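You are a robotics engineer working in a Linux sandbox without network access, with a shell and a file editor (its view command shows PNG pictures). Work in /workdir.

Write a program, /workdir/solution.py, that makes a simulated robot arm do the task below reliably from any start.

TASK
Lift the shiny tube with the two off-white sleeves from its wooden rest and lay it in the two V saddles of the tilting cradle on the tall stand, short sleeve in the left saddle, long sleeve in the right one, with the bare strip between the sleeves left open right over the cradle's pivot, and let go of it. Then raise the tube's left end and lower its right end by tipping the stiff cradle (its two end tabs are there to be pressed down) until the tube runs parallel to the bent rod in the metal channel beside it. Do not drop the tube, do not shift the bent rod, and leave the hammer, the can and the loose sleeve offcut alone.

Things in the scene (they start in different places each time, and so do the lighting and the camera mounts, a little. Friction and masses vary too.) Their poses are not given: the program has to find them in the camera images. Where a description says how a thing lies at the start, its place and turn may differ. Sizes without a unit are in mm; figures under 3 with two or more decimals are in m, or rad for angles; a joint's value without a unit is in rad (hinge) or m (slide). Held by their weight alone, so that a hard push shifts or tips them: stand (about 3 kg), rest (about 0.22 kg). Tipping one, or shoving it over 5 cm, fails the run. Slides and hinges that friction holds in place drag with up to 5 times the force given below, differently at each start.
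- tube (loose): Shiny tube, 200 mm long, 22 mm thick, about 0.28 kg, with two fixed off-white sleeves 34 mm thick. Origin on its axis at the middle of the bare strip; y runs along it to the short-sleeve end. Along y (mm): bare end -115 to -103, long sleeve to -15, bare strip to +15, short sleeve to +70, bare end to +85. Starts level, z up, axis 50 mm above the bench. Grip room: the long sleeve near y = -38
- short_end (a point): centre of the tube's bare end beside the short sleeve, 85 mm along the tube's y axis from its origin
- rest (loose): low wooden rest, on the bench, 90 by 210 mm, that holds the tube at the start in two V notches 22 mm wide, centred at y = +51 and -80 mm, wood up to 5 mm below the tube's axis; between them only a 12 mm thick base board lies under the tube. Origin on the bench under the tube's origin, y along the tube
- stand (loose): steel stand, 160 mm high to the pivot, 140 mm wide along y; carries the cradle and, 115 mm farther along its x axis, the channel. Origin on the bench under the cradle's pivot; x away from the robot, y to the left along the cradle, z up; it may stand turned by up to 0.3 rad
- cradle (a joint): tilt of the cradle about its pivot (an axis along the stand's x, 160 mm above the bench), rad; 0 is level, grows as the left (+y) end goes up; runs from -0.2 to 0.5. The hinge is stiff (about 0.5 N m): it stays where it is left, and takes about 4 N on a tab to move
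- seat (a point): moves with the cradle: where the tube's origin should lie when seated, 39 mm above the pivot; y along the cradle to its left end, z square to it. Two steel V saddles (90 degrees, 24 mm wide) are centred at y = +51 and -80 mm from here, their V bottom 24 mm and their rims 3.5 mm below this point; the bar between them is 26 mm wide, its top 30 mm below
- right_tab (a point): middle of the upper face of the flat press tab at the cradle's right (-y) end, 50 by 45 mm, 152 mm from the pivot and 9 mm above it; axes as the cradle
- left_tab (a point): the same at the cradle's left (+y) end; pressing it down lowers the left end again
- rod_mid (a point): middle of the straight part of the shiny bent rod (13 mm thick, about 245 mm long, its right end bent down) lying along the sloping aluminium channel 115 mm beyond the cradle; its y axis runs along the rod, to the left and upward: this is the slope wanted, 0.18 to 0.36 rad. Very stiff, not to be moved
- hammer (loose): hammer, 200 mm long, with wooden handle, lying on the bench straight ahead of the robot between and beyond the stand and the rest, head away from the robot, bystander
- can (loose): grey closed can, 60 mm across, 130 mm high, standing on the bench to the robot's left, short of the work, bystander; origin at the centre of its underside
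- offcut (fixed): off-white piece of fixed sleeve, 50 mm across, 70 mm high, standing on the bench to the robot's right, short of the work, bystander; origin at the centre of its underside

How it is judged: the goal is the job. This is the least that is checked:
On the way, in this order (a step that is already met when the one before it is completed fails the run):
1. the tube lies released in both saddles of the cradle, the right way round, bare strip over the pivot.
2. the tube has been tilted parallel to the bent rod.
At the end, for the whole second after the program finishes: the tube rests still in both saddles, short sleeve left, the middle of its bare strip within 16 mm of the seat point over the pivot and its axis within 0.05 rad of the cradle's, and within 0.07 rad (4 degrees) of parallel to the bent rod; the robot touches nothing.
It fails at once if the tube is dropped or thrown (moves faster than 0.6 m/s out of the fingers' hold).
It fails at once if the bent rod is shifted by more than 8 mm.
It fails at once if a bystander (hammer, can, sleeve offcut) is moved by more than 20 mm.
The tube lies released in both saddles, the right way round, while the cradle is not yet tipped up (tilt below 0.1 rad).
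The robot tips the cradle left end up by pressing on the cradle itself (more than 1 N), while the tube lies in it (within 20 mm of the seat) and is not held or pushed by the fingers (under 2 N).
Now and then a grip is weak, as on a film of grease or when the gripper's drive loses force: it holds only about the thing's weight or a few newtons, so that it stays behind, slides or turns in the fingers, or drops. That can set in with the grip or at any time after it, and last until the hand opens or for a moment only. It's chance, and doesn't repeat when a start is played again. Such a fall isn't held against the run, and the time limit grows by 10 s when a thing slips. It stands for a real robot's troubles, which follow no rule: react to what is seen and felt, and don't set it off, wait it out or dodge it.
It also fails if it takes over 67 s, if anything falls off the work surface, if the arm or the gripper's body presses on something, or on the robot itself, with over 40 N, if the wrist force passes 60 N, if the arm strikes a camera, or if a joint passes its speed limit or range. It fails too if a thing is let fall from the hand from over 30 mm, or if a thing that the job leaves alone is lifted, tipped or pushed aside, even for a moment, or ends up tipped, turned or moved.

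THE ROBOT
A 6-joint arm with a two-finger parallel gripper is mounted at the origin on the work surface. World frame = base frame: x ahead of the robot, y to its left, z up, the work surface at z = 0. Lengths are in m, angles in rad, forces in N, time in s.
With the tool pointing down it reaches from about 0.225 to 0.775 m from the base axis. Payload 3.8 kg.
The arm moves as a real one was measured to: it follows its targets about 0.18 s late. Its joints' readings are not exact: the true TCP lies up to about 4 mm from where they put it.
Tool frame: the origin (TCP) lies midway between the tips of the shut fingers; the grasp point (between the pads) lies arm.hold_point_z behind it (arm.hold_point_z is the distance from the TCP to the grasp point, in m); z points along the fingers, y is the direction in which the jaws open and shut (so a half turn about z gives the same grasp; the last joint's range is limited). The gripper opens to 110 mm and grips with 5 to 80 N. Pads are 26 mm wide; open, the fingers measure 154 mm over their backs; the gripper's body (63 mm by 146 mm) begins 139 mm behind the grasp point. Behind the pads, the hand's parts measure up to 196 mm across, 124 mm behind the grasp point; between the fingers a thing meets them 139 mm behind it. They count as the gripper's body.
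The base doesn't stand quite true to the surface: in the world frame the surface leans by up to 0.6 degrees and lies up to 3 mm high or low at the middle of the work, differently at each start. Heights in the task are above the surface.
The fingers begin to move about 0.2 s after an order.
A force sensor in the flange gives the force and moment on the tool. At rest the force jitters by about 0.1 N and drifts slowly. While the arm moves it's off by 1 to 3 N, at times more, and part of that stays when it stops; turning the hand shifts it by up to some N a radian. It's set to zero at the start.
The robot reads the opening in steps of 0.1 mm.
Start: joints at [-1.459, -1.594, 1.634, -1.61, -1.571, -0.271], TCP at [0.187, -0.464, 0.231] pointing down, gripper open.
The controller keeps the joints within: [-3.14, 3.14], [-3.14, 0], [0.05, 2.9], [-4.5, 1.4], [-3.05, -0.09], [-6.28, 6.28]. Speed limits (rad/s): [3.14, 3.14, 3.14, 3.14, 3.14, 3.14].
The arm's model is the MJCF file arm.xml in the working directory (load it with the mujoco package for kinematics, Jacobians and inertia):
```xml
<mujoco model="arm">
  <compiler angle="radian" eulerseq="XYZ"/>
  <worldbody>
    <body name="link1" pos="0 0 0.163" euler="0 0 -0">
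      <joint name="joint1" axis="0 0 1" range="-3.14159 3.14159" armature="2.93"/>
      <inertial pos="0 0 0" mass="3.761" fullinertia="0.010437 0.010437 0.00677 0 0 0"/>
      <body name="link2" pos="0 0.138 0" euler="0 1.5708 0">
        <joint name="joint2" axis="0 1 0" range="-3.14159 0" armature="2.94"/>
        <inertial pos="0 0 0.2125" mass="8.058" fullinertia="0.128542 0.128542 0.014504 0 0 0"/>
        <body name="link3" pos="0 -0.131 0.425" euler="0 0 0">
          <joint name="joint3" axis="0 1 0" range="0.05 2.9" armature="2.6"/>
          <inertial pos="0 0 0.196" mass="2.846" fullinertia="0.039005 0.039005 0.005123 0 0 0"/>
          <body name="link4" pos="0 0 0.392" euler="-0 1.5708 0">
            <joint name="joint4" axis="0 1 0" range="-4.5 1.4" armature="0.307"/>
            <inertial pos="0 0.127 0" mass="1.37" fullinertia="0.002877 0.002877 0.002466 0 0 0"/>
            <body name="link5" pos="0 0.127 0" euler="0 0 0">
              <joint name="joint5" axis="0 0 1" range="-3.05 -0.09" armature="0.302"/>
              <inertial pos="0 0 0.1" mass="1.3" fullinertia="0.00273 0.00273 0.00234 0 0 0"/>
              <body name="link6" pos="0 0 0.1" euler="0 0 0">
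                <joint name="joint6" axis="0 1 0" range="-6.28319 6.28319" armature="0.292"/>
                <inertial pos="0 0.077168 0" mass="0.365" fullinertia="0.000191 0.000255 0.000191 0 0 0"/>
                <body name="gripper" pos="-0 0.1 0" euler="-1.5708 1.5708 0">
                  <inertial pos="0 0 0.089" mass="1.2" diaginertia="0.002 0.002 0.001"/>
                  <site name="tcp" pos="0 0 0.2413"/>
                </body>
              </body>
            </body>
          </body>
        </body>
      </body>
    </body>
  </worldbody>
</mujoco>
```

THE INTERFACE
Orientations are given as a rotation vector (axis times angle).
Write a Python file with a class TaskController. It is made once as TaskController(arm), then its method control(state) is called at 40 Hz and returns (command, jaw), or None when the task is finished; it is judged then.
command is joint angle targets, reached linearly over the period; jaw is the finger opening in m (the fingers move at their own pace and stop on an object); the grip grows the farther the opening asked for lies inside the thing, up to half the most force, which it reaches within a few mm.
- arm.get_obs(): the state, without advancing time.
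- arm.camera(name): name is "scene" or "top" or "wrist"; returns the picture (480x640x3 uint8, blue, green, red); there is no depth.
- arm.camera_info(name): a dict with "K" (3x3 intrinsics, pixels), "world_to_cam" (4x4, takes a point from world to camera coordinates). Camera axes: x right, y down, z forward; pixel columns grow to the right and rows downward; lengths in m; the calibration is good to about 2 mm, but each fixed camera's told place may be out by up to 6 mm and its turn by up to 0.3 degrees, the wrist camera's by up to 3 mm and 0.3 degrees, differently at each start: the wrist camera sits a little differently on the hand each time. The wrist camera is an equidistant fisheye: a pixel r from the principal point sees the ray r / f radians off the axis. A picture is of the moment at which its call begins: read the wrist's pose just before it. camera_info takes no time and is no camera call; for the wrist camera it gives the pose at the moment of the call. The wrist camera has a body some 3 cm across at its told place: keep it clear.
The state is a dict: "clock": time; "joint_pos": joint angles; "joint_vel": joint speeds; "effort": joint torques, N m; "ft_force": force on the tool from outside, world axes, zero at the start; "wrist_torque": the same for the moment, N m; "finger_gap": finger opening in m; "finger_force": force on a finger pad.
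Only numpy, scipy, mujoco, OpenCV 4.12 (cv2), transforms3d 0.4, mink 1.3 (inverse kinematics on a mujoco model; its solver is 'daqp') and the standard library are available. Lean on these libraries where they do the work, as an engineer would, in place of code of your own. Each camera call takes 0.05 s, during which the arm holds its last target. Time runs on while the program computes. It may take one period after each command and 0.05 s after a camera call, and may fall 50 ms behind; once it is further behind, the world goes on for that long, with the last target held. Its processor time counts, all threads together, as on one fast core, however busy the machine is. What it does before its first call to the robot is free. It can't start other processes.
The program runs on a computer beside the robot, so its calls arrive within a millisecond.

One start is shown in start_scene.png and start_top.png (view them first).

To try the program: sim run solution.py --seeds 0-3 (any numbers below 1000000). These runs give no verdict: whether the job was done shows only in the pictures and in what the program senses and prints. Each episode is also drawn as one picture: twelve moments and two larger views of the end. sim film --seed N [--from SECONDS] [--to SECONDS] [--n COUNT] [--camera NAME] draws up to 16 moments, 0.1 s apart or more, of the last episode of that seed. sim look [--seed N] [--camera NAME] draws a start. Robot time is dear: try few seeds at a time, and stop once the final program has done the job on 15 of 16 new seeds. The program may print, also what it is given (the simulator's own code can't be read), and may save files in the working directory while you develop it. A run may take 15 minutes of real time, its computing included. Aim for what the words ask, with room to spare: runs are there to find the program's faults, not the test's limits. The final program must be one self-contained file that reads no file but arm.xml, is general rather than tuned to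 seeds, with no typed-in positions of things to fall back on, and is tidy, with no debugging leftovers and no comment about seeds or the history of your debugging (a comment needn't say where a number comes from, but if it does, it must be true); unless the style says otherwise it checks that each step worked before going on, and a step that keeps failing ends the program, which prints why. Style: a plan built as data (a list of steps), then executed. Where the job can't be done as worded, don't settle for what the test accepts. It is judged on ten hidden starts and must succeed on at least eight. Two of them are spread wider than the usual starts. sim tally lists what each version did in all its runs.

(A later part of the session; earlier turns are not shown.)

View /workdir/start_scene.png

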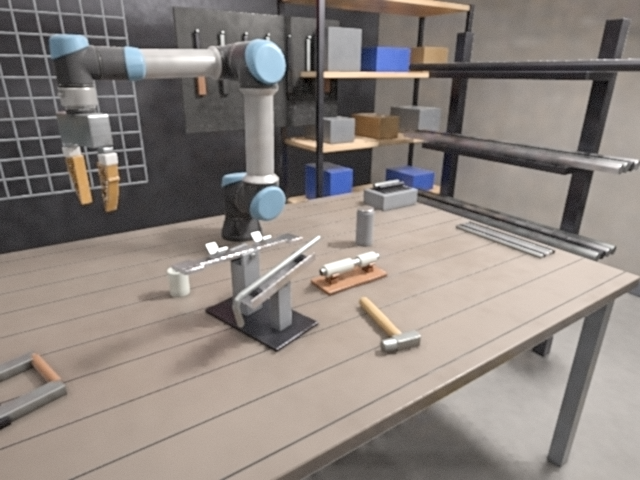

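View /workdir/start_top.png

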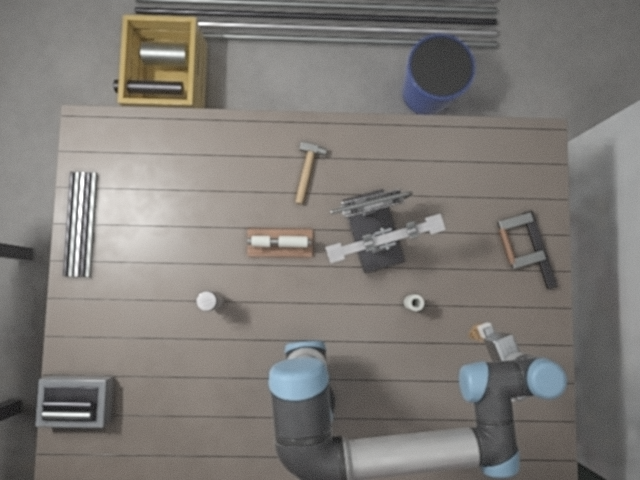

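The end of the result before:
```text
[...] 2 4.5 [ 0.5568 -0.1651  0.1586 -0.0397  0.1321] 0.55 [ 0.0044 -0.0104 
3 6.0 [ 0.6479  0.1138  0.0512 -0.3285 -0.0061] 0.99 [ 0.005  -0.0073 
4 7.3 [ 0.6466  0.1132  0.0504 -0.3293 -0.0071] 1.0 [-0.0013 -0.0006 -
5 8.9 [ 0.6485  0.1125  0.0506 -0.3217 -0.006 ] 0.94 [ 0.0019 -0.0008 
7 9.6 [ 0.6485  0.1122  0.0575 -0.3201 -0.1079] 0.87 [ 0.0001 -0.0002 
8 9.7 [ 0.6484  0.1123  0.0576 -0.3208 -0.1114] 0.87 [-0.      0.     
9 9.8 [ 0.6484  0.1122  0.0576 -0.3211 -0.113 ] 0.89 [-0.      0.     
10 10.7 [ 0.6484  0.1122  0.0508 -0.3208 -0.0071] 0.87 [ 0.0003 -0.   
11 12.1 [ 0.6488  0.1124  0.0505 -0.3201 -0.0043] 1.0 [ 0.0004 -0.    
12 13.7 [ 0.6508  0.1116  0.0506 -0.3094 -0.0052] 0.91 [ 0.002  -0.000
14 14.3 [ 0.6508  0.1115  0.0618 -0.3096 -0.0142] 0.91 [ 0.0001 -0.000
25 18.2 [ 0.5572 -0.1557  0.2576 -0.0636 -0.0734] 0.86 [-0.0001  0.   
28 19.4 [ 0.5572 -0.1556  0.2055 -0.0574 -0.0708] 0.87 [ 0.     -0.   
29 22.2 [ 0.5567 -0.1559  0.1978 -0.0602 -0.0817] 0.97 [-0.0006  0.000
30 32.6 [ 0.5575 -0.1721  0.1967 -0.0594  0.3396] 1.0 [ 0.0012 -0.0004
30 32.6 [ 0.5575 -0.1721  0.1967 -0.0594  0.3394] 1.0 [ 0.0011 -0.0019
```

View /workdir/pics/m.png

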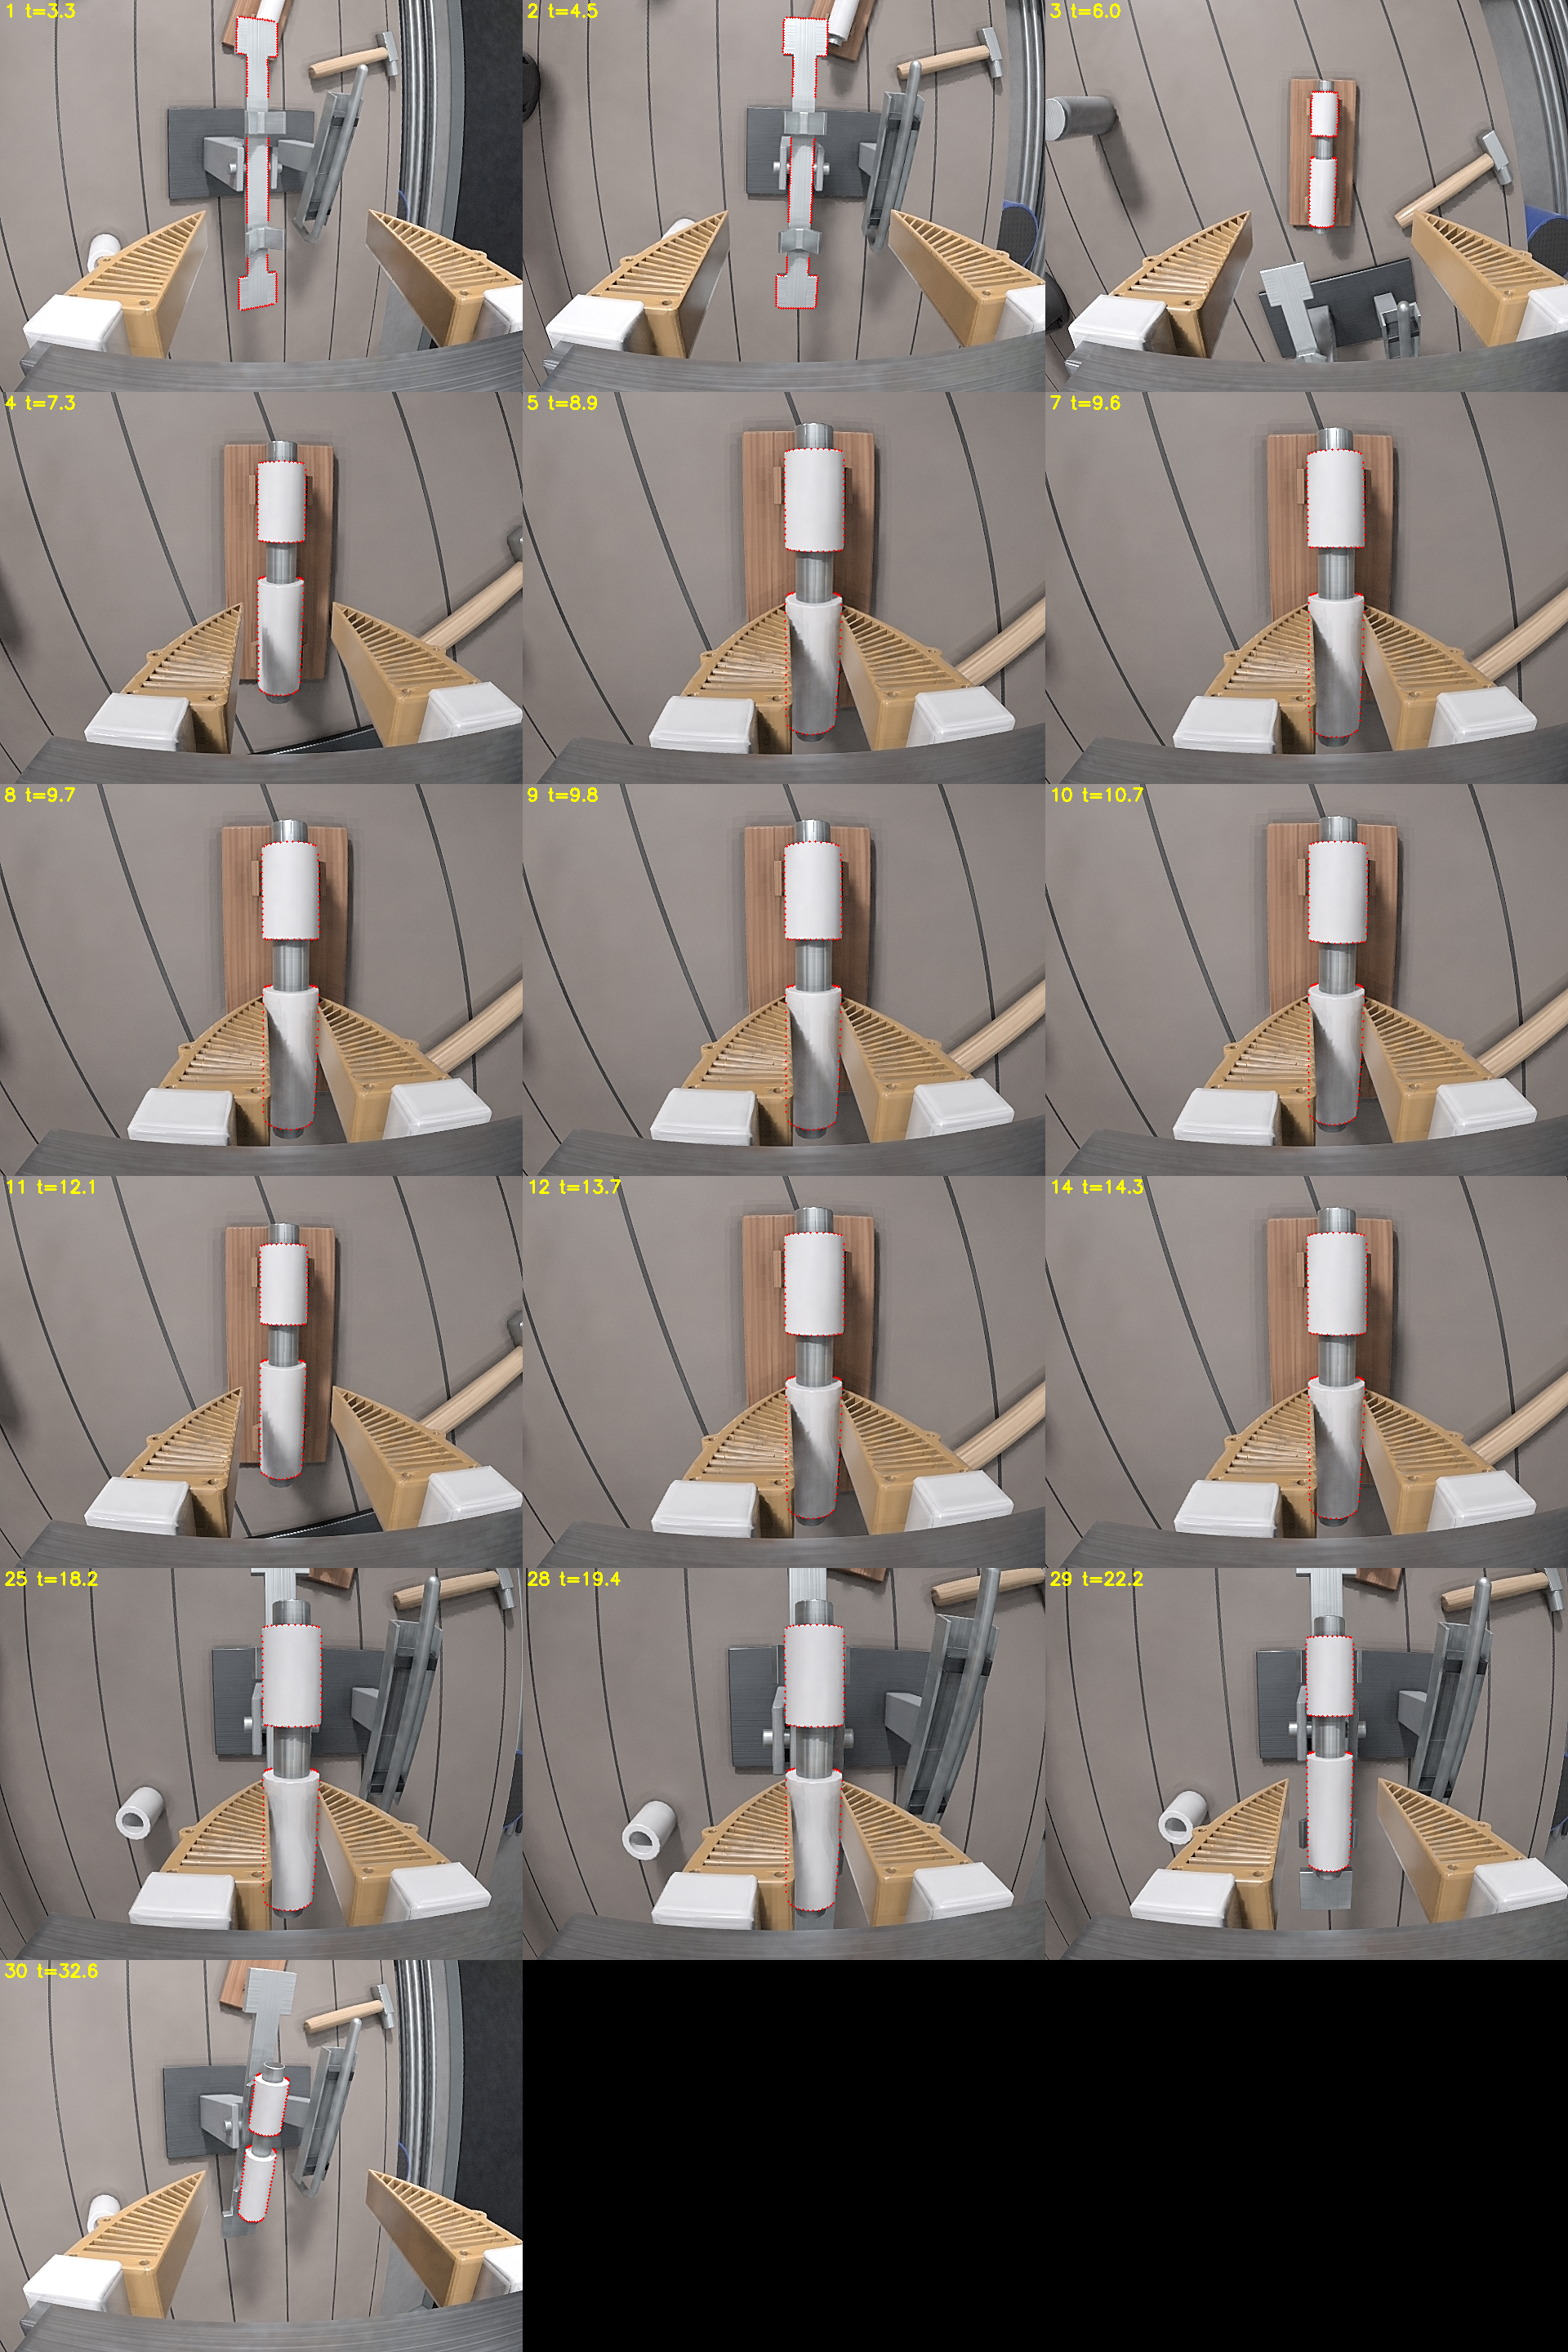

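```bash
cd /workdir; sed -i 's/self.seat @ shift(z=-0.002)/self.seat @ shift(z=-0.004)/' solution.py; sed -n 1,400p solution.py
```

```bash
cd /workdir; sed -n '400,$p' solution.py; awk 'length>120{print FILENAME": "FNR}' solution.py
```

```text
"""Lay the sleeved tube in the cradle, then tip the cradle until the tube is parallel to the rod.

The top camera gives rough places; edge fits in wrist camera pictures make them exact.
The job is the list PLAN at the end of the file. Each step is a generator that yields once
per control period and raises StepFailed when its check does not hold.

Poses are 4x4 matrices in the world frame, lengths are in m and angles in rad.
"""
from collections import Counter, deque, namedtuple
from contextlib import suppress
from itertools import product

import cv2
import mink
import mujoco
import numpy as np
from scipy.optimize import least_squares
from scipy.spatial.transform import Rotation

cv2.setNumThreads(1)
inv, norm = np.linalg.inv, np.linalg.norm


class StepFailed(Exception):
    """A step's check did not hold."""


def require(condition, why):
    if not condition:
        raise StepFailed(why)


# ---------------------------------------------------------------- geometry

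def shift(x=0.0, y=0.0, z=0.0):
    T = np.eye(4)
    T[:3, 3] = x, y, z
    return T


def turn(axes, *angles):
    """Rotation about the moving axes named, e.g. turn("ZX", yaw, pitch)."""
    T = np.eye(4)
    T[:3, :3] = Rotation.from_euler(axes, angles if len(axes) > 1 else angles[0]).as_matrix()
    return T


def apply(T, points):
    return np.asarray(points) @ T[:3, :3].T + T[:3, 3]


def axis_pose(p):
    """Pose of a thing that is long along y, from (x, y, z, yaw, pitch)."""
    return shift(*p[:3]) @ turn("ZX", p[3], p[4])


def axis_params(T):
    d = T[:3, 1]
    return np.array([*T[:3, 3], np.arctan2(-d[0], d[1]), np.arcsin(np.clip(d[2], -1, 1))])


def dotted(segments, step):
    """Points along straight segments, and the segment's direction at each."""
    points, directions = [], []
    for a, b in np.asarray(segments, float):
        n = max(2, int(norm(b - a) / step))
        points.append(a + np.outer((np.arange(n) + 0.5) / n, b - a))
        directions.append(np.tile((b - a) / norm(b - a), (n, 1)))
    return np.vstack(points), np.vstack(directions)


# ---------------------------------------------------------------- the things

SLEEVE_RADIUS = 0.017
LONG_SLEEVE, SHORT_SLEEVE, TUBE_ENDS = (-0.103, -0.015), (0.015, 0.070), (-0.115, 0.085)
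TUBE_MIDDLE = np.mean(TUBE_ENDS)
REST_HEIGHT, FALLEN_HEIGHT = 0.050, 0.025    # of the tube's axis
GRIP_Y = -0.035             # along the tube
SUPPORTS_Y = (0.051, -0.080)  # the rest's notches and the cradle's saddles
PIVOT_HEIGHT = 0.160
SEAT = shift(z=0.039)       # in the cradle's frame, whose origin is the pivot
TAB_Y, TAB_Z = 0.152, 0.009
TAB_INNER, TAB_OUTER = 0.1295, 0.1745
ROD_X = 0.115               # the rod's middle is this far beyond the pivot, at its height
ROD_SPAN, ROD_SLOPES = (-0.110, 0.135), (0.18, 0.36)

# Bright patches seen from above: (width, from y, to y).
CRADLE_PATCHES = [(0.050, TAB_INNER, TAB_OUTER), (0.050, -TAB_OUTER, -TAB_INNER),
                  (0.026, 0.070, 0.125), (0.026, -0.125, -0.095), (0.026, -0.065, -0.035)]
TUBE_PATCHES = [(0.034, *SHORT_SLEEVE), (0.034, -0.058, -0.015), (0.034, -0.103, -0.058)]


def cradle_outline(loaded):
    """Upper edges of the tabs and of the parts of the bar that saddles and tube leave in view."""
    bar = [(0.105, 0.127)] if loaded else [(0.080, 0.127), (-0.127, -0.105), (-0.064, 0.035)]
    edges = [((x, a), (x, b)) for x in (-0.013, 0.013) for a, b in bar]
    for sy in (1, -1):
        edges.append(((-0.023, sy * TAB_OUTER), (0.023, sy * TAB_OUTER)))
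        for sx in (1, -1):
            edges.append(((sx * 0.025, sy * 0.131), (sx * 0.025, sy * 0.173)))
            edges.append(((sx * 0.015, sy * TAB_INNER), (sx * 0.024, sy * TAB_INNER)))
    points, directions = dotted([[(*a, TAB_Z), (*b, TAB_Z)] for a, b in edges], 0.003)

    def outline(p, eye):
        T = axis_pose(p)
        return apply(T, points), directions @ T[:3, :3].T
    return outline


SLEEVE_STATIONS = np.r_[np.linspace(-0.099, -0.019, 16), np.linspace(0.019, 0.066, 14)]
SLEEVE_RIMS = [(y, outward) for sleeve in (LONG_SLEEVE, SHORT_SLEEVE) for y, outward in zip(sleeve, (-1, 1))]
NEAR_ARC = np.linspace(-1.1, 1.1, 12)[:, None]
FAR_ARC = np.pi + np.r_[np.linspace(-1.25, -0.85, 6), np.linspace(0.85, 1.25, 6)][:, None]


def tube_outline(p, eye):
    """The sleeves' silhouette seen from the eye: points on it and its direction there."""
    T = axis_pose(p)
    origin, axis = T[:3, 3], T[:3, 1]
    eye_y = (eye - origin) @ axis
    near = eye - origin - eye_y * axis
    sine = min(SLEEVE_RADIUS / norm(near), 0.9)
    near /= norm(near)
    side = np.cross(axis, near)
    points, directions = [], []
    for sign in (1, -1):
        flank = SLEEVE_RADIUS * (sine * near + sign * np.sqrt(1 - sine ** 2) * side)
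        points.append(origin + flank + np.outer(SLEEVE_STATIONS, axis))
        directions.append(np.tile(axis, (len(SLEEVE_STATIONS), 1)))
    for y, outward in SLEEVE_RIMS:
        # An end face turned to the eye is as white as the sleeve: its outline is the far rim, beside the bare tube.
        arc = FAR_ARC if (eye_y - y) * outward > 0 else NEAR_ARC
        points.append(origin + y * axis + SLEEVE_RADIUS * (np.cos(arc) * near + np.sin(arc) * side))
        directions.append(np.cos(arc) * side - np.sin(arc) * near)
    return np.vstack(points), np.vstack(directions)


def stand_points(cradle, slope):
    """Points on the cradle, the channel, the rod and their posts, to keep the hand away from."""
    stand, z = axis_pose([*cradle[:4], 0]), -PIVOT_HEIGHT
    beam = [[(x, -TAB_OUTER, TAB_Z), (x, TAB_OUTER, TAB_Z)] for x in (-0.008, 0.008)]
    tabs = [[(x, side * TAB_INNER, TAB_Z), (x, side * TAB_OUTER, TAB_Z)]
            for x in (-0.025, -0.015, 0.015, 0.025) for side in (-1, 1)]
    saddles = [[(x, y - 0.012, 0.036), (x, y + 0.012, 0.036)] for x in (-0.023, 0.023) for y in SUPPORTS_Y]
    rod = [[(0, ROD_SPAN[0], 0.007), (0, ROD_SPAN[1] + 0.007, 0.007)], [(0, -0.125, 0), (0, -0.135, -0.06)]]
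    channel = [[(x, -0.11, h), (x, 0.09, h)] for x in (-0.024, -0.01, 0.01, 0.024) for h in (-0.03, -0.01)]
    posts = [[(x, y, z), (x, y, -0.02)] for x in (-0.027, 0.027, 0.1, 0.13) for y in (-0.027, 0.027)]
    parts = [(axis_pose(cradle), beam + tabs + saddles), (stand, posts),
             (stand @ shift(ROD_X) @ turn("X", slope), rod + channel)]
    return np.vstack([apply(T, dotted(segments, 0.006)[0]) for T, segments in parts])


def clearance(points, frame, boxes):
    """Least distance from the points to boxes, each a (low corner, high corner) in the frame."""
    local = apply(inv(frame), points)
    return min(norm(local - np.clip(local, low, high), axis=1).min() for low, high in boxes)


TUBE_BOX = [((-SLEEVE_RADIUS, TUBE_ENDS[0], -SLEEVE_RADIUS), (SLEEVE_RADIUS, TUBE_ENDS[1], SLEEVE_RADIUS))]


# ---------------------------------------------------------------- seeing

TUBE_SPREAD = (0.01, 0.01, 0.01, 0.1, 0.1)      # how far a fit may be expected to lie from its guess
ARM_REACH, BASE_RADIUS = 0.80, 0.15


class View:
    """A camera's picture, and which parts of it can show what is looked for."""

    def __init__(self, picture, info, fisheye):
        self.image = cv2.GaussianBlur(picture.astype(np.float32), (0, 0), 0.7)
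        self.K, self.world_to_cam, self.fisheye = info["K"], info["world_to_cam"], fisheye
        self.eye = inv(self.world_to_cam)[:3, 3]
        self.unhidden = np.ones(picture.shape[:2], np.uint8)

    def project(self, points):
        c = apply(self.world_to_cam, points)
        r = np.hypot(c[..., 0], c[..., 1]) + 1e-12
        scale = np.arctan2(r, c[..., 2]) / r if self.fisheye else 1 / c[..., 2]
        return c[..., :2] * (self.K[0, 0] * scale)[..., None] + self.K[:2, 2]

    def hide(self, points):
        """Disregard the parts of the picture around these points."""
        for pixel, distance in zip(self.project(points), norm(points - self.eye, axis=1)):
            cv2.circle(self.unhidden, np.round(pixel).astype(int), int(0.009 * self.K[0, 0] / distance), 0, -1)

    def shows(self, pixels):
        flat = pixels.reshape(len(pixels), -1, 2).astype(np.float32)
        return cv2.remap(self.unhidden, flat, None, cv2.INTER_NEAREST).reshape(pixels.shape[:-1])

    def sample(self, pixels):
        return cv2.remap(self.image, pixels.astype(np.float32), None, cv2.INTER_LINEAR,
                         borderMode=cv2.BORDER_REPLICATE)

    def edge_strength(self, pixels, normals):
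        return norm(self.sample(pixels + 0.7 * normals) - self.sample(pixels - 0.7 * normals), axis=-1)

    def draw(self, outline, p):
        """Pixels of an outline and its unit normals there."""
        points, directions = outline(p, self.eye)
        pixels = self.project(points)
        along = self.project(points + 1e-4 * directions) - pixels
        return pixels, along[:, ::-1] * [1, -1] / norm(along, axis=1, keepdims=True)

    def best_offset(self, pixels, normals, reach):
        """The shift in the picture, within reach pixels, that lays an outline on edges, and its score."""
        steps = np.arange(-reach, reach + 0.1, 1.5)
        offsets = np.array(list(product(steps, steps)))
        moved = pixels + offsets[:, None]
        scores = (np.sqrt(self.edge_strength(moved, normals[None])) * self.shows(moved)).mean(axis=1)
        return offsets[scores.argmax()], scores.max()

    def nearest_edges(self, pixels, normals, reach):
        """The best edge within reach pixels along each normal, and a weight for it."""
        steps = np.arange(-reach, reach + 0.01, 0.25)
        strength = self.edge_strength(pixels[:, None] + normals[:, None] * steps[:, None], normals[:, None])
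        k = (strength * np.exp(-0.5 * (steps / reach) ** 2)).argmax(axis=1)
        weight = np.clip(strength[np.arange(len(k)), k] / 12, 0, 1)
        weight *= (k > 0) * (k < len(steps) - 1) * self.shows(pixels)
        return pixels + normals * steps[k, None], normals, weight

    def on_edges(self, pixels, normals):
        """Which of the pixels lie on a clear edge."""
        found, _, weight = self.nearest_edges(pixels, normals, 3)
        return (weight > 0.7) & (norm(found - pixels, axis=1) < 1.6)


def search_plane(view, middle, reach, yaws, patches):
    """Best match to a row of white patches on a level plane ahead of the arm: ((x, y, z, yaw, 0), contrast)."""
    cell, hidden_contrast = 0.003, 0.08
    half = int(reach / cell)
    steps = np.arange(-half, half + 1) * cell
    points = middle + np.stack(np.meshgrid(steps, steps, 0.0), axis=-1)[:, :, 0]
    pixels = view.project(points)
    shown = view.shows(pixels) * (norm(points[..., :2], axis=-1) < ARM_REACH) * (points[..., 0] > BASE_RADIUS)
    colour = view.sample(pixels)
    woodiness = np.maximum(colour[..., 2] - colour[..., 0], 0)
    whiteness = np.log(np.maximum(colour.min(axis=2) - woodiness, 0) + 30)
    layers = np.dstack([whiteness, shown.astype(np.float32)])
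    best, best_score = None, 0.0
    for yaw in yaws:
        spin = cv2.getRotationMatrix2D((half, half), np.degrees(yaw), 1)
        plan, shown = cv2.split(cv2.warpAffine(layers, spin, whiteness.shape))
        score = np.ones_like(plan)
        for width, y0, y1 in patches:
            columns, rows = int(width / cell) | 1, int((y1 - y0) / cell) | 1
            beside, gap = cv2.blur(plan, (3, rows)), columns // 2 + 3
            beside = np.maximum(np.roll(beside, gap, 1), np.roll(beside, -gap, 1))
            contrast = np.maximum(cv2.blur(plan, (columns, rows)) - beside, 0)
            contrast[cv2.blur(shown, (columns, rows)) < 0.7] = hidden_contrast
            score *= np.roll(contrast, -round((y0 + y1) / 2 / cell), 0)
        _, peak, _, at = cv2.minMaxLoc(score)
        if peak > best_score:
            place = middle + apply(turn("Z", yaw), (*steps[list(at)], 0))
            best, best_score = np.array([*place, yaw, 0]), peak
    return best, best_score ** (1 / len(patches))


def spot_tube(view, middle, reach):
    """Roughly where the tube lies; which end is which is left to the edge fit."""
    tube, contrast = search_plane(view, middle, reach, np.arange(-np.pi / 2, np.pi / 2, 0.06), TUBE_PATCHES)
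    require(contrast > 0.15, "no tube is to be seen")
    return tube


def fit_outline(views, outline, guess, spread, reach=21):
    """Fit (x, y, z, yaw, pitch) to edges; also gives the share of the outline in sight that lies on one."""
    guess, spread = np.asarray(guess, float), np.asarray(spread)
    p = guess
    for stage, band in enumerate((5, 3, 2)):
        edges = []
        for view in views:
            pixels, normals = view.draw(outline, p)
            if stage == 0 and reach:
                pixels = pixels + view.best_offset(pixels, normals, reach)[0]
            edges.append(view.nearest_edges(pixels, normals, band))

        def misses(p):
            return np.concatenate([w * ((view.project(outline(p, view.eye)[0]) - at) * n).sum(axis=1)
                                   for view, (at, n, w) in zip(views, edges)] + [(p - guess) / spread])
        fit = least_squares(misses, p, loss="cauchy" if stage else "soft_l1", f_scale=0.7,
                            x_scale=spread, max_nfev=10)
        p = fit.x
    weights = np.concatenate([w for _, _, w in edges])
    in_sight = sum(int(view.shows(at).sum()) for view, (at, _, _) in zip(views, edges))
    found = np.sum((weights > 0.5) & (np.abs(fit.fun[:len(weights)]) < 1))
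    return p, found / max(in_sight, 0.7 * len(weights))


def fit_best(views, outline, guesses, spread, reach=21, keep=2):
    """Fit from the few guesses that lie best on edges, and give the best fit."""
    def score(p):
        return sum(view.best_offset(*view.draw(outline, p), reach)[1] for view in views)
    ranked = sorted(guesses, key=score, reverse=True)
    return max((fit_outline(views, outline, p, spread, reach) for p in ranked[:keep]), key=lambda fit: fit[1])


def fit_tube(view, guess, other_guesses, reach):
    """Fit the tube from the guess; the other guesses are tried only if that fit is doubtful."""
    tube, share = fit_outline([view], tube_outline, guess, TUBE_SPREAD, reach)
    if share < 0.85:
        other, other_share = fit_best([view], tube_outline, other_guesses, TUBE_SPREAD, reach, keep=4)
        if other_share > max(share + 0.05, 0.78):
            return other, other_share
    return tube, share


def rod_slope(view, cradle):
    """The slope along which the rod's edges and highlights line up best, and how clearly they do."""
    along, across = np.meshgrid(np.arange(-0.095, 0.125, 0.003), np.arange(-0.02, 0.02, 0.001))
    strip = np.stack([np.zeros_like(along), along, across], axis=-1)
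    middle = axis_pose([*cradle[:4], 0]) @ shift(ROD_X)
    slopes = np.arange(ROD_SLOPES[0] - 0.08, ROD_SLOPES[1] + 0.08, 0.002)
    profiles = [view.sample(view.project(apply(middle @ turn("X", s), strip))).mean(axis=1) for s in slopes]
    sharpness = (np.diff(profiles, axis=1) ** 2).sum(axis=(1, 2))
    return slopes[sharpness.argmax()], sharpness.max() / np.median(sharpness)


# ---------------------------------------------------------------- the robot

PERIOD = 0.025
ACROSS = turn("Y", np.pi)           # hand down, camera on the +x side, jaws along y
ALONG = turn("ZY", np.pi / 2, np.pi)  # hand down, camera on the +y side, jaws along x
CAMERA = shift(-0.075, 0, -0.22)    # about where the wrist camera sits in the tool frame
FINGER_CARRIER_ROW = 350            # its picture shows the white finger carriers below this row
WIDE, OPEN, GRIP, SHUT = 0.110, 0.060, 0.015, 0.0
TRAVEL_HEIGHT = 0.28                # of the fingertips, well above the stand's top
BUMP_FORCE, FORCE_LIMIT = 12.0, 35.0

# The hand at opening OPEN in the tool frame: fingers, finger carriers, body, camera, wrist.
HAND_BOXES = [((-0.013, -0.045, -0.06), (0.013, 0.045, 0)), ((-0.02, -0.06, -0.143), (0.02, 0.06, -0.06)),
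              ((-0.032, -0.098, -0.245), (0.032, 0.098, -0.143)), ((-0.095, -0.01, -0.245), (0, 0.04, -0.2)),
              ((-0.06, -0.06, -0.4), (0.06, 0.06, -0.245))]


def hand_yaw(tool):
    """How far the hand is turned about the vertical from ALONG."""
    return np.arctan2(-tool[1, 1], -tool[0, 1])


def raised(tool):
    return shift(z=TRAVEL_HEIGHT - tool[2, 3]) @ tool


class Robot:
    """Motions and senses. The motions are generators that set self.target once per period."""

    def __init__(self, arm):
        self.arm = arm
        self.model = mujoco.MjModel.from_xml_path("arm.xml")
        self.config = mink.Configuration(self.model)
        self.tcp_task = mink.FrameTask("tcp", "site", position_cost=1.0, orientation_cost=0.3)
        self.limits = [mink.ConfigurationLimit(self.model)]
        self.state = arm.get_obs()
        self.target = np.array(self.state["joint_pos"])
        self.home = self.forward(self.target)
        self.jaw = WIDE

    def forward(self, joints):
        self.config.update(joints)
        return self.config.get_transform_frame_to_world("tcp", "site").as_matrix()

    def inverse(self, T, joints):
        self.config.update(joints)
        self.tcp_task.set_target(mink.SE3.from_matrix(T))
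        for _ in range(30):
            if norm(self.tcp_task.compute_error(self.config)) < 5e-5:
                return self.config.q.copy()
            step = mink.solve_ik(self.config, [self.tcp_task], 1.0, "daqp", 1e-6, limits=self.limits)
            self.config.integrate_inplace(step, 0.3 / max(0.3, np.abs(step).max()))
        raise StepFailed(f"{T[:3, 3].round(3)} is out of reach")

    def reaches(self, T):
        """Whether a pose can be reached without stretching the elbow nearly straight."""
        with suppress(StepFailed):
            return self.inverse(T, self.target)[2] > 0.4
        return False

    @property
    def tool(self):
        return self.forward(self.state["joint_pos"])

    @property
    def aim(self):
        return self.forward(self.target)

    @property
    def force(self):
        return np.array(self.state["ft_force"])

    def follow(self, T):
        """One period towards a pose close by."""
        self.target = self.inverse(T, self.target)
        yield

    def move(self, goal, speed=0.4, until=None):
        """A smooth straight move with the top speed given; True if until() cut it short."""
        start = self.aim
        twist = Rotation.from_matrix(goal[:3, :3] @ start[:3, :3].T).as_rotvec()
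```

```text
        twist = Rotation.from_matrix(goal[:3, :3] @ start[:3, :3].T).as_rotvec()
        length = norm(goal[:3, 3] - start[:3, 3])
        path, shares = [self.target], np.linspace(0, 1, 2 + int(length / 0.012 + norm(twist) / 0.06))
        for share in shares[1:]:
            T = shift(*(start[:3, 3] + share * (goal[:3, 3] - start[:3, 3])))
            T[:3, :3] = Rotation.from_rotvec(share * twist).as_matrix() @ start[:3, :3]
            path.append(self.inverse(T, path[-1]))
        path = np.array(path)
        if norm(twist) > 2:  # go round the way that leaves the last joint near the middle of its working range
            path[:, 5] -= 2 * np.pi * np.round((path[-1, 5] + 1.3) / (2 * np.pi)) * shares
        swing = np.abs(np.diff(path, axis=0)).max() * (len(path) - 1)
        seconds = max(np.pi / 2 * max(length / speed, swing / 1.8), 1.5 * np.sqrt(length), 0.2)
        for phase in np.linspace(0, np.pi, 1 + int(np.ceil(seconds / PERIOD)))[1:]:
            self.target = np.array([np.interp((1 - np.cos(phase)) / 2, shares, joint) for joint in path.T])
            yield
            if until and until():
                self.halt()
                return True
        return False

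    def move_gently(self, goal, speed):
        """A move that fails if the force jumps; the reading's slow change as the hand turns is no jump."""
        recent = deque([self.force], maxlen=8)

        def bumped():
            recent.append(self.force)
            return norm(recent[-1] - recent[0]) > BUMP_FORCE
        require(not (yield from self.move(goal, speed, bumped)), "the hand bumped into something")

    def travel(self, goal):
        """Move with an empty hand, keeping above everything on the bench."""
        if self.aim[2, 3] < TRAVEL_HEIGHT - 0.01:
            yield from self.move_gently(raised(self.aim), 0.4)
        yield from self.move(goal, speed=0.7)

    def halt(self):
        self.target = np.array(self.state["joint_pos"])

    def wait(self, seconds):
        for _ in range(round(seconds / PERIOD)):
            yield

    def settle(self):
        for _ in range(32):
            yield
            if np.abs(self.target - self.state["joint_pos"]).max() < 8e-4:
                return

    def resting_force(self):
        """Settle, then give the mean force reading."""
        yield from self.settle()
        readings = []
        for _ in range(4):
            yield
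            readings.append(self.force)
        return np.mean(readings, axis=0)

    def set_jaw(self, opening):
        self.jaw = opening
        yield from self.wait(0.3)
        for _ in range(40):
            gap = self.state["finger_gap"]
            yield from self.wait(0.05)
            if abs(self.state["finger_gap"] - gap) < 3e-4:
                return

    def glance(self):
        self.state = self.arm.get_obs()
        info = self.arm.camera_info("wrist")
        return View(self.arm.camera("wrist"), info, fisheye=True)

    def look(self):
        yield from self.settle()
        return self.glance()

    def look_from(self, camera):
        self.jaw = WIDE
        yield from self.travel(camera @ inv(CAMERA))
        return (yield from self.look())

    def look_from_above(self):
        return View(self.arm.camera("top"), self.arm.camera_info("top"), fisheye=False)


# ---------------------------------------------------------------- the job

GOOD_CRADLE_FIT, GOOD_TUBE_FIT = 0.65, 0.75     # shares of the outline found in the picture
EMPTY_CRADLE, CRADLE_ENDS = cradle_outline(loaded=False), cradle_outline(loaded=True)
# Camera poses in the stand's frame. The hand is turned as for laying the tube, so that the error
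# in the camera's mount is the same for the cradle as for the tube.
OVERHEAD = shift(0, 0.06, 0.40) @ ALONG
OBLIQUE = shift(-0.13, 0.06, 0.38) @ turn("Y", -0.40) @ ALONG
WORK_MIDDLE, WORK_RADIUS = (0.5, 0.0), 0.55     # the part of the bench that is searched
CARRY_HEIGHT = 0.235                            # of the tube's underside, above the stand's top
ROOM = 0.02                                     # wanted between the stand and the hand or tube
EASED_GRIP = 2 * SLEEVE_RADIUS - 0.002           # finger opening that holds the tube but lets it turn
MAX_LEAN = 0.9                                  # of the hand, to level a tube that has turned in it
FIRM_GRIP = 25.0                                # N on a pad
TILT_TOLERANCE = 0.02


def roomiest(options, room):
    """The first of the options that leaves enough room, or else the one that leaves the most."""
    best, most = None, -1.0
    for option in options:
        left = room(option)
        if left >= ROOM:
            return option, left
        if left > most + 0.002:
            best, most = option, left
    return best, most


class Job:
    """What is known of the scene, and the actions that the plan's steps are made of."""

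    def __init__(self, robot):
        self.robot = robot
        self.cradle = None      # (x, y, z, yaw, tilt) of the cradle's frame
        self.slope = None       # of the rod
        self.tube = None        # (x, y, z, yaw, pitch) of the tube where it is thought to lie
        self.stand_known = self.tube_known = False      # measured closely, and not disturbed since
        self.lost = False       # the tube is neither in the hand nor where it was thought to lie
        self.seated = False     # the tube was seen lying right in the saddles
        self.in_hand = None     # the tube's pose in the tool frame while it is held
        self.held_edges = None  # pixels and normals of the held tube's outline when last measured
        self.held_gap = None    # finger opening at that time

    @property
    def stand(self):
        return axis_pose([*self.cradle[:4], 0])

    @property
    def seat(self):
        return axis_pose(self.cradle) @ SEAT

    @property
    def obstacles(self):
        return stand_points(self.cradle, self.slope)

    def tube_is_low(self):
        return self.tube[2] < self.cradle[2]

    # ---- finding things

    def survey(self):
        """Find the tube, which stands out on its wooden rest, and then the cradle in what is left."""
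        view = self.robot.look_from_above()
        self.tube = spot_tube(view, (*WORK_MIDDLE, REST_HEIGHT), WORK_RADIUS)
        sleeves = [[(x, LONG_SLEEVE[0], 0), (x, SHORT_SLEEVE[1], 0)] for x in (-0.01, 0, 0.01)]
        view.hide(apply(axis_pose(self.tube), dotted(sleeves, 0.006)[0]))
        cradle, contrast = search_plane(view, (*WORK_MIDDLE, PIVOT_HEIGHT + TAB_Z), WORK_RADIUS,
                                        np.arange(-0.48, 0.49, 0.03), CRADLE_PATCHES)
        require(contrast > 0.1, "the top camera does not show the cradle")
        self.cradle = cradle - [0, 0, TAB_Z, 0, 0]
        yield

    def fit_spotted_tube(self, view, spotted):
        """Fit a tube seen roughly from above; it may lie the other way round, higher or aslant."""
        middle = axis_pose([*spotted[:4], 0]) @ shift(y=TUBE_MIDDLE)
        others = (axis_params(middle @ shift(z=z) @ turn("ZX", flip + yaw, pitch) @ shift(y=-TUBE_MIDDLE))
                  for z, flip, yaw, pitch in product((0, 0.03), (0, np.pi), (-0.1, 0, 0.1), (-0.25, 0, 0.25)))
        return fit_tube(view, spotted, others, reach=24)

    def measure_stand(self):
        views = []
        for camera in (OBLIQUE, OVERHEAD):
            views.append((yield from self.robot.look_from(self.stand @ camera)))
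        outline = EMPTY_CRADLE if self.slope is None else CRADLE_ENDS
        guesses = [[*self.cradle[:4], tilt] for tilt in np.arange(-0.2, 0.51, 0.1)]
        cradle, share = fit_best(views, outline, guesses, (0.01, 0.01, 0.01, 0.05, 0.1), reach=24)
        require(share > GOOD_CRADLE_FIT, f"the cradle's outline fits poorly ({share:.0%})")
        self.cradle = cradle
        self.slope, clearness = rod_slope(views[0], cradle)
        require(clearness > 2.0, "the rod does not show clearly")
        self.stand_known = True

    def measure_tube(self):
        view = yield from self.robot.look_from(axis_pose([*self.tube[:4], 0]) @ shift(0, 0.04, 0.45) @ ALONG)
        if self.tube_is_low():
            view.hide(self.obstacles)
        tube, share = self.fit_spotted_tube(view, self.tube)
        require(share > GOOD_TUBE_FIT, f"the tube is not where it was expected ({share:.0%})")
        self.note_tube(tube)

    def note_tube(self, tube):
        self.tube, self.tube_known = tube, True
        x, y, z, yaw, pitch = axis_params(inv(self.seat) @ axis_pose(tube))
        self.seated = abs(x) < 0.011 and max(abs(y), abs(z)) < 0.007 and max(abs(yaw), abs(pitch)) < 0.06

    def search_tube(self):
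        """Find a lost tube: below the hand, on the cradle, around the stand, or anywhere on the bench."""
        robot = self.robot
        below = shift(*robot.aim[:2, 3]) @ turn("Z", hand_yaw(robot.aim))
        for camera, on_cradle in ((below @ shift(0, 0.075, 0.52) @ ALONG, False),
                                  (self.stand @ OVERHEAD, True), (self.stand @ OBLIQUE, False)):
            with suppress(StepFailed):
                view = yield from robot.look_from(camera)
                if on_cradle:
                    guesses = [axis_params(self.stand @ turn("X", tilt) @ SEAT @ shift(y=y)) for y, tilt in
                               product((-0.06, -0.03, 0, 0.03, 0.06), (-0.2, 0, 0.2, 0.4))]
                    tube, share = fit_best([view], tube_outline, guesses, TUBE_SPREAD)
                else:
                    view.unhidden[FINGER_CARRIER_ROW:] = 0
                    view.hide(self.obstacles)
                    spotted = spot_tube(view, (*below[:2, 3], FALLEN_HEIGHT), 0.3)
                    tube, share = self.fit_spotted_tube(view, spotted)
                if share > 0.8:
                    break
        else:
            yield from robot.travel(raised(robot.home))
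            yield from robot.settle()
            view = robot.look_from_above()
            view.hide(self.obstacles)
            tube = spot_tube(view, (*WORK_MIDDLE, FALLEN_HEIGHT), WORK_RADIUS)
        self.tube, self.lost = tube, False

    def doubt_stand(self):
        self.stand_known = False
        yield from self.doubt_tube()

    def doubt_tube(self):
        self.tube_known = self.seated = False
        yield

    def give_tube_up_for_lost(self):
        self.lost = True
        yield from self.doubt_stand()

    # ---- holding the tube

    def grasp(self):
        robot = self.robot
        obstacles = self.obstacles
        on_flat = self.tube[2] < self.cradle[2] - PIVOT_HEIGHT + 0.04
        depth = 0.012 if on_flat else robot.arm.hold_point_z

        def hand_at(slant):
            return axis_pose(self.tube) @ shift(y=GRIP_Y) @ turn("YX", *slant) @ ALONG @ shift(z=depth)

        def room(slant):
            return min(clearance(obstacles, hand_at(slant) @ shift(z=-back), HAND_BOXES)
                       for back in np.arange(0, 0.25, 0.04))
        slant = (0, 0)
        if self.tube_is_low():
            slants = product((0, -0.25, 0.25, -0.5, 0.5), (0, -0.2, 0.2, -0.4, 0.4))
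            slant, left = roomiest(sorted(slants, key=norm), room)
            require(left > 0.004, "the tube lies where the stand leaves no room for the hand")

        hand = hand_at(slant)
        robot.jaw = OPEN
        if norm(apply(inv(hand), robot.aim[:3, 3])[:2]) > 0.015:
            yield from robot.travel(hand @ shift(z=min((TRAVEL_HEIGHT - hand[2, 3]) / hand[2, 2], -0.05)))
        yield from robot.move_gently(hand @ shift(z=-0.05), 0.35)
        view = yield from robot.look()
        if self.tube_is_low():
            view.hide(obstacles)
        tube, share = fit_outline([view], tube_outline, self.tube, TUBE_SPREAD)
        require(share > GOOD_TUBE_FIT, f"the tube does not show between the fingers ({share:.0%})")
        self.tube = tube
        hand, rest = hand_at(slant), robot.force
        if (yield from robot.move(hand, 0.06 if on_flat else 0.1, lambda: norm(robot.force - rest) > 7)):
            require(norm(robot.tool[:3, 3] - hand[:3, 3]) < 0.007, "the fingers met something beside the tube")
            yield from robot.move(robot.aim @ shift(z=-0.002))
        yield from robot.settle()
        yield from robot.set_jaw(GRIP)
        self.in_hand = inv(robot.tool) @ axis_pose(self.tube)
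        yield from self.measure_in_hand()
        self.tube = axis_params(robot.tool @ self.in_hand)

    def measure_in_hand(self):
        """See how the tube lies in the hand; it may have slid or turned about the pads."""
        robot = self.robot
        view = yield from robot.look()
        gap, tool = robot.state["finger_gap"], robot.tool
        require(self.holding(), "the tube is not in the hand")
        pads = shift(z=-robot.arm.hold_point_z)
        slipped = (axis_params(tool @ shift(z=slide) @ pads @ turn("Y", swing) @ inv(pads) @ self.in_hand)
                   for slide, swing in product((0, 0.008, 0.016), np.arange(-0.4, 1.45, 0.08)))
        tube, share = fit_tube(view, axis_params(tool @ self.in_hand), slipped, reach=6)
        require(share > 0.7, f"the tube does not show clearly in the hand ({share:.0%})")
        self.in_hand, self.held_gap = inv(tool) @ axis_pose(tube), gap
        pixels, normals = view.draw(tube_outline, tube)
        clear = view.on_edges(pixels, normals)
        self.held_edges = pixels[clear], normals[clear]

    def holding(self):
        state = self.robot.state
        return self.in_hand is not None and state["finger_gap"] > GRIP + 0.004 and state["finger_force"] > 0.3

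    def grip_is_firm(self):
        state = self.robot.state
        return state["finger_force"] > FIRM_GRIP and abs(state["finger_gap"] - self.held_gap) < 0.0025

    def haul(self, goal, speed):
        """Move with the tube, feeling the grip all the time and glancing at the tube now and then."""
        robot = self.robot
        for period, _ in enumerate(robot.move_gently(goal, speed), start=1):
            yield
            slipping = not self.grip_is_firm()
            if not slipping and period % 10 == 0:
                slipping = robot.glance().on_edges(*self.held_edges).mean() < 0.5
            require(not slipping, "the tube is slipping")

    def check_hold(self):
        before = self.in_hand
        yield from self.measure_in_hand()
        ends = [(0, y, 0) for y in TUBE_ENDS]
        moved = norm(apply(self.in_hand, ends) - apply(before, ends), axis=1).max()
        require(moved < 0.005, f"the tube has moved {moved * 1000:.0f} mm in the hand")
        require(self.grip_is_firm(), "the grip is weak")

    def rise_to_carry(self, tool):
        """How far the tool must rise for the tube in it to pass over the stand."""
        ends = apply(tool @ self.in_hand, [(0, y, 0) for y in TUBE_ENDS])
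        return max(0.0, CARRY_HEIGHT + SLEEVE_RADIUS - ends[:, 2].min())

    def lift(self):
        """Free the tube, step aside if the stand overhangs it, and rise above the stand."""
        robot = self.robot
        yield from self.haul(shift(z=0.012) @ robot.aim, 0.06)
        yield from self.check_hold()
        obstacles = self.obstacles
        low = shift(z=0.018) @ robot.aim
        rise = self.rise_to_carry(low)

        def room(aside):
            poses = [shift(*aside / 2) @ low] + [shift(*aside, z) @ low for z in np.linspace(0, rise, 8)]
            return min(min(clearance(obstacles, T, HAND_BOXES), clearance(obstacles, T @ self.in_hand, TUBE_BOX))
                       for T in poses)
        aside = np.zeros(2)
        if self.tube_is_low():
            away = np.arctan2(*(self.tube[:2] - self.cradle[:2])[::-1])
            aside, _ = roomiest([aside] + [far * np.array([np.cos(away + a), np.sin(away + a)])
                                           for far in (0.025, 0.05, 0.08, 0.12) for a in (0, -0.8, 0.8)], room)
        if aside.any():
            yield from self.haul(low, 0.15)
            yield from self.haul(shift(*aside) @ low, 0.15)
        yield from self.haul(shift(*aside, rise) @ low, 0.3)

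    def hand_for(self, place):
        """Tool pose that holds the tube at a place, with the hand upright about the tube's axis."""
        tool = place @ inv(self.in_hand)
        fingers = place[:3, :3].T @ tool[:3, 2]
        return place @ turn("Y", np.arctan2(fingers[0], -fingers[2])) @ inv(self.in_hand)

    def carry(self):
        hand = self.hand_for(self.seat)
        yield from self.haul(shift(z=self.rise_to_carry(hand)) @ hand, 0.3)
        yield from self.check_hold()

    def lay(self):
        yield from self.haul(self.hand_for(self.seat @ shift(z=0.005)), 0.12)
        yield from self.check_hold()
        yield from self.touch_down(self.hand_for(self.seat @ shift(z=-0.004)))
        self.tube = axis_params(self.seat)
        yield from self.let_go()

    def touch_down(self, hand):
        robot = self.robot
        rest = yield from robot.resting_force()
        yield from robot.move(hand, 0.009, lambda: robot.force[2] - rest[2] > 2.5)

    def let_go(self):
        robot = self.robot
        self.in_hand = None
        yield from robot.set_jaw(OPEN)
        yield from robot.move(robot.aim @ shift(z=-0.05), 0.2)

    def check_seated(self):
        view = yield from self.robot.look()
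        tube, share = fit_outline([view], tube_outline, self.tube, TUBE_SPREAD)
        require(share > GOOD_TUBE_FIT, f"the tube does not show in the saddles ({share:.0%})")
        self.note_tube(tube)
        require(self.seated, "the tube does not lie right in the saddles")

    # ---- getting out of trouble with the tube

    def put_down(self):
        """Free the hand: set the tube down where it was taken or on the cradle, whichever is nearer.

        A tube that has turned in a grip that is firm again goes to the cradle, where the hand has room to lean.
        """
        robot = self.robot
        yield from robot.settle()
        if self.holding():
            with suppress(StepFailed):  # if it does not show, go by its last known pose and by feel
                yield from self.measure_in_hand()
            held, seat = axis_params(robot.tool @ self.in_hand), axis_params(self.seat)
            lean = abs(held[4] - self.tube[4]) > 0.2 and self.grip_is_firm()
            if lean or norm(seat[:2] - held[:2]) < norm(self.tube[:2] - held[:2]):
                self.tube = seat
                yield from self.doubt_stand()
            yield from self.set_down(lean)
        if self.in_hand is not None and not self.holding():
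            yield from self.give_tube_up_for_lost()
        yield from self.let_go()

    def set_down(self, lean):
        """Lower the tube to self.tube. If it hangs aslant, its low sleeve lands first and it pivots level."""
        robot, place = self.robot, axis_pose(self.tube)

        def slant():
            return axis_params(robot.aim @ self.in_hand)[4] - self.tube[4]

        def tool_at(pitch, swing=0.0):
            """Where the tool is when the tube rises at this pitch from its low support."""
            tool = turn("ZXZ", self.tube[3], swing, -hand_yaw(robot.aim)) @ robot.aim
            grip_y = apply(inv(self.in_hand), (0, 0, -robot.arm.hold_point_z))[1]
            support = SUPPORTS_Y[0] if pitch < 0 else SUPPORTS_Y[1]
            tube = place @ shift(0, support, 0.001 + 0.02 * abs(np.sin(pitch))) @ turn("X", pitch)
            return shift(*apply(tube, (0, grip_y - support, 0)) - apply(tool @ self.in_hand, (0, grip_y, 0))) @ tool

        def pass_over(tool):
            yield from robot.move_gently(shift(z=self.rise_to_carry(tool)) @ tool, 0.25)

        if norm((robot.aim @ self.in_hand)[:2, 3] - self.tube[:2]) > 0.04:
            yield from pass_over(robot.aim)
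            yield from pass_over(tool_at(slant()))
        if lean:
            leaning = np.arcsin((place[:3, :3].T @ robot.aim[:3, 2])[1])
            swing = np.clip(leaning - slant(), -MAX_LEAN, MAX_LEAN) - leaning
            yield from pass_over(tool_at(slant() + swing, swing))
        with suppress(StepFailed):
            yield from self.measure_in_hand()
        rest = yield from robot.resting_force()

        def blocked():
            return norm(robot.force - rest) > 8 or not self.holding()

        for pitch in np.linspace(slant(), 0, 2 + int(abs(slant()) / 0.15)):
            if (yield from robot.move(tool_at(pitch), 0.1, blocked)):
                if not self.holding() or abs(pitch) < 0.15:
                    break
                yield from robot.set_jaw(EASED_GRIP)    # supported at one end, the tube can now pivot
        yield from robot.settle()
        if self.holding():
            with suppress(StepFailed):
                yield from self.measure_in_hand()
            height = apply(robot.tool @ self.in_hand, (0, TUBE_MIDDLE, 0))[2] - self.tube[2]
            require(height < 0.022, f"the tube is held up {height * 1000:.0f} mm above its place")

    # ---- tipping the cradle

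    def press(self, tilt):
        """Turn the cradle to the tilt by pressing one of its tabs down with the shut fingers."""
        robot = self.robot
        start = self.cradle[4]
        radius = (TAB_Y + 0.004) * (-1 if tilt > start else 1)

        def fingertips(angle, above):
            return (self.stand @ turn("X", angle) @ shift(0, radius, TAB_Z + above + 0.013 * np.sin(lean))
                    @ turn("Y", -lean) @ ACROSS)

        for lean in (0, 0.25, 0.5):     # leaning towards the robot brings a far tab within reach
            if all(robot.reaches(raised(fingertips(angle, 0.06))) for angle in (start, tilt)):
                break
        robot.jaw = SHUT
        yield from robot.travel(raised(fingertips(start, 0.06)))
        yield from robot.move_gently(fingertips(start, 0.007), 0.25)
        rest = yield from robot.resting_force()
        normal = axis_pose(self.cradle)[:3, 2]
        for above in np.arange(0.007, -0.012, -0.008 * PERIOD):
            yield from robot.follow(fingertips(start, above))
            if (robot.force - rest) @ normal > 2.5:
                break
        else:
            raise StepFailed("the fingers did not meet the tab")
        touch = (robot.tool - fingertips(start, 0))[:3, 3] @ normal
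        for phase in np.linspace(0, np.pi, int(max(abs(tilt - start) / 0.12, 0.6) / PERIOD)):
            self.cradle[4] = start + (tilt - start) * (1 - np.cos(phase)) / 2
            yield from robot.follow(fingertips(self.cradle[4], touch))
            require(norm(robot.force - rest) < FORCE_LIMIT, "the tab does not give way")
        yield from robot.settle()
        yield from self.back_off()

    def back_off(self):
        self.robot.halt()
        yield from self.robot.move(self.robot.aim @ shift(z=-0.06), 0.2)

    def is_level(self):
        return -0.12 < self.cradle[4] < 0.07

    def level(self):
        yield from self.press(0.0)
        yield from self.doubt_tube()
        yield from self.measure_stand()
        require(self.is_level(), f"the cradle still tilts by {self.cradle[4]:.2f} rad")

    def is_parallel(self):
        return abs(self.cradle[4] - self.slope) < TILT_TOLERANCE

    def tip(self):
        yield from self.press(self.slope)

    def measure_tilt(self):
        """Take the cradle's tilt from the tube in it, seen from where the rod's slope was measured."""
        view = yield from self.robot.look_from(self.stand @ OBLIQUE)
        guesses = [axis_params(self.stand @ turn("X", tilt) @ SEAT) for tilt in np.arange(-0.1, 0.51, 0.04)]
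        tube, share = fit_best([view], tube_outline, guesses, (0.005, 0.005, 0.005, 1e-5, 0.1), reach=12)
        require(share > GOOD_TUBE_FIT, f"the tube does not show in the saddles ({share:.0%})")
        self.tube, self.cradle[4] = tube, tube[4]

    def check_result(self):
        yield from self.measure_tilt()
        report = f"the tube slopes by {self.tube[4]:.3f} rad, the rod by {self.slope:.3f} rad"
        require(self.is_parallel(), report)
        off = norm(self.tube[:3] - self.seat[:3, 3])
        require(off < 0.012, f"the tube has moved to {off * 1000:.0f} mm from the seat")
        print(f"The bare strip is {off * 1000:.0f} mm from the seat; {report}.")


# ---------------------------------------------------------------- the plan

# A step is left out while its skip condition holds. When it fails, its remedies are run and the
# plan goes on at the step named by resume (the same step if None), until its tries are used up.
Step = namedtuple("Step", "name action skip remedies resume tries", defaults=(None, (), None, 3))


def seated(job):
    return job.seated


PLAN = [
    Step("survey", Job.survey),
    Step("search for tube", Job.search_tube, lambda job: not job.lost),
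    Step("measure stand", Job.measure_stand, lambda job: job.stand_known),
    Step("level cradle", Job.level, Job.is_level, [Job.back_off, Job.doubt_stand], "measure stand"),
    Step("measure tube", Job.measure_tube, lambda job: job.tube_known, [Job.give_tube_up_for_lost],
         "search for tube"),
    Step("grasp", Job.grasp, seated, [Job.put_down, Job.doubt_tube], "search for tube", tries=4),
    Step("lift", Job.lift, seated, [Job.put_down], "search for tube", tries=5),
    Step("carry", Job.carry, seated, [Job.put_down, Job.doubt_tube], "search for tube"),
    Step("lay", Job.lay, seated, [Job.put_down, Job.doubt_tube], "search for tube"),
    Step("check seating", Job.check_seated, seated, [Job.doubt_stand], "search for tube"),
    Step("tip", Job.tip, Job.is_parallel, [Job.back_off, Job.measure_tilt]),
    Step("check result", Job.check_result, resume="tip"),
]


def attempt(name, action, job):
    """Run an action; give whether it worked, and say why if it did not."""
    try:
        yield from action(job)
    except StepFailed as why:
        print(f"{job.robot.state['clock']:.1f} s, {name}: {why}.")
        return False
    return True


def execute(plan, job):
    """Run the steps in order, until all have worked or one keeps failing."""
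    names, failures, at = [step.name for step in plan], Counter(), 0
    while at < len(plan):
        step = plan[at]
        if (step.skip and step.skip(job)) or (yield from attempt(step.name, step.action, job)):
            at += 1
            continue
        for remedy in step.remedies:
            for _ in range(3):
                if (yield from attempt(f"recovering from {step.name}", remedy, job)):
                    break
            else:
                print(f"Giving up: cannot recover from the failed step '{step.name}'.")
                return
        failures[step.name] += 1
        if failures[step.name] >= step.tries:
            print(f"Giving up: the step '{step.name}' failed {step.tries} times.")
            return
        at = names.index(step.resume or step.name)
    print("Done.")


class TaskController:
    def __init__(self, arm):
        self.robot = Robot(arm)
        self.steps = execute(PLAN, Job(self.robot))

    def control(self, state):
        self.robot.state = state
        try:
            next(self.steps)
        except StopIteration:
            return None
        return self.robot.target, self.robot.jaw
```

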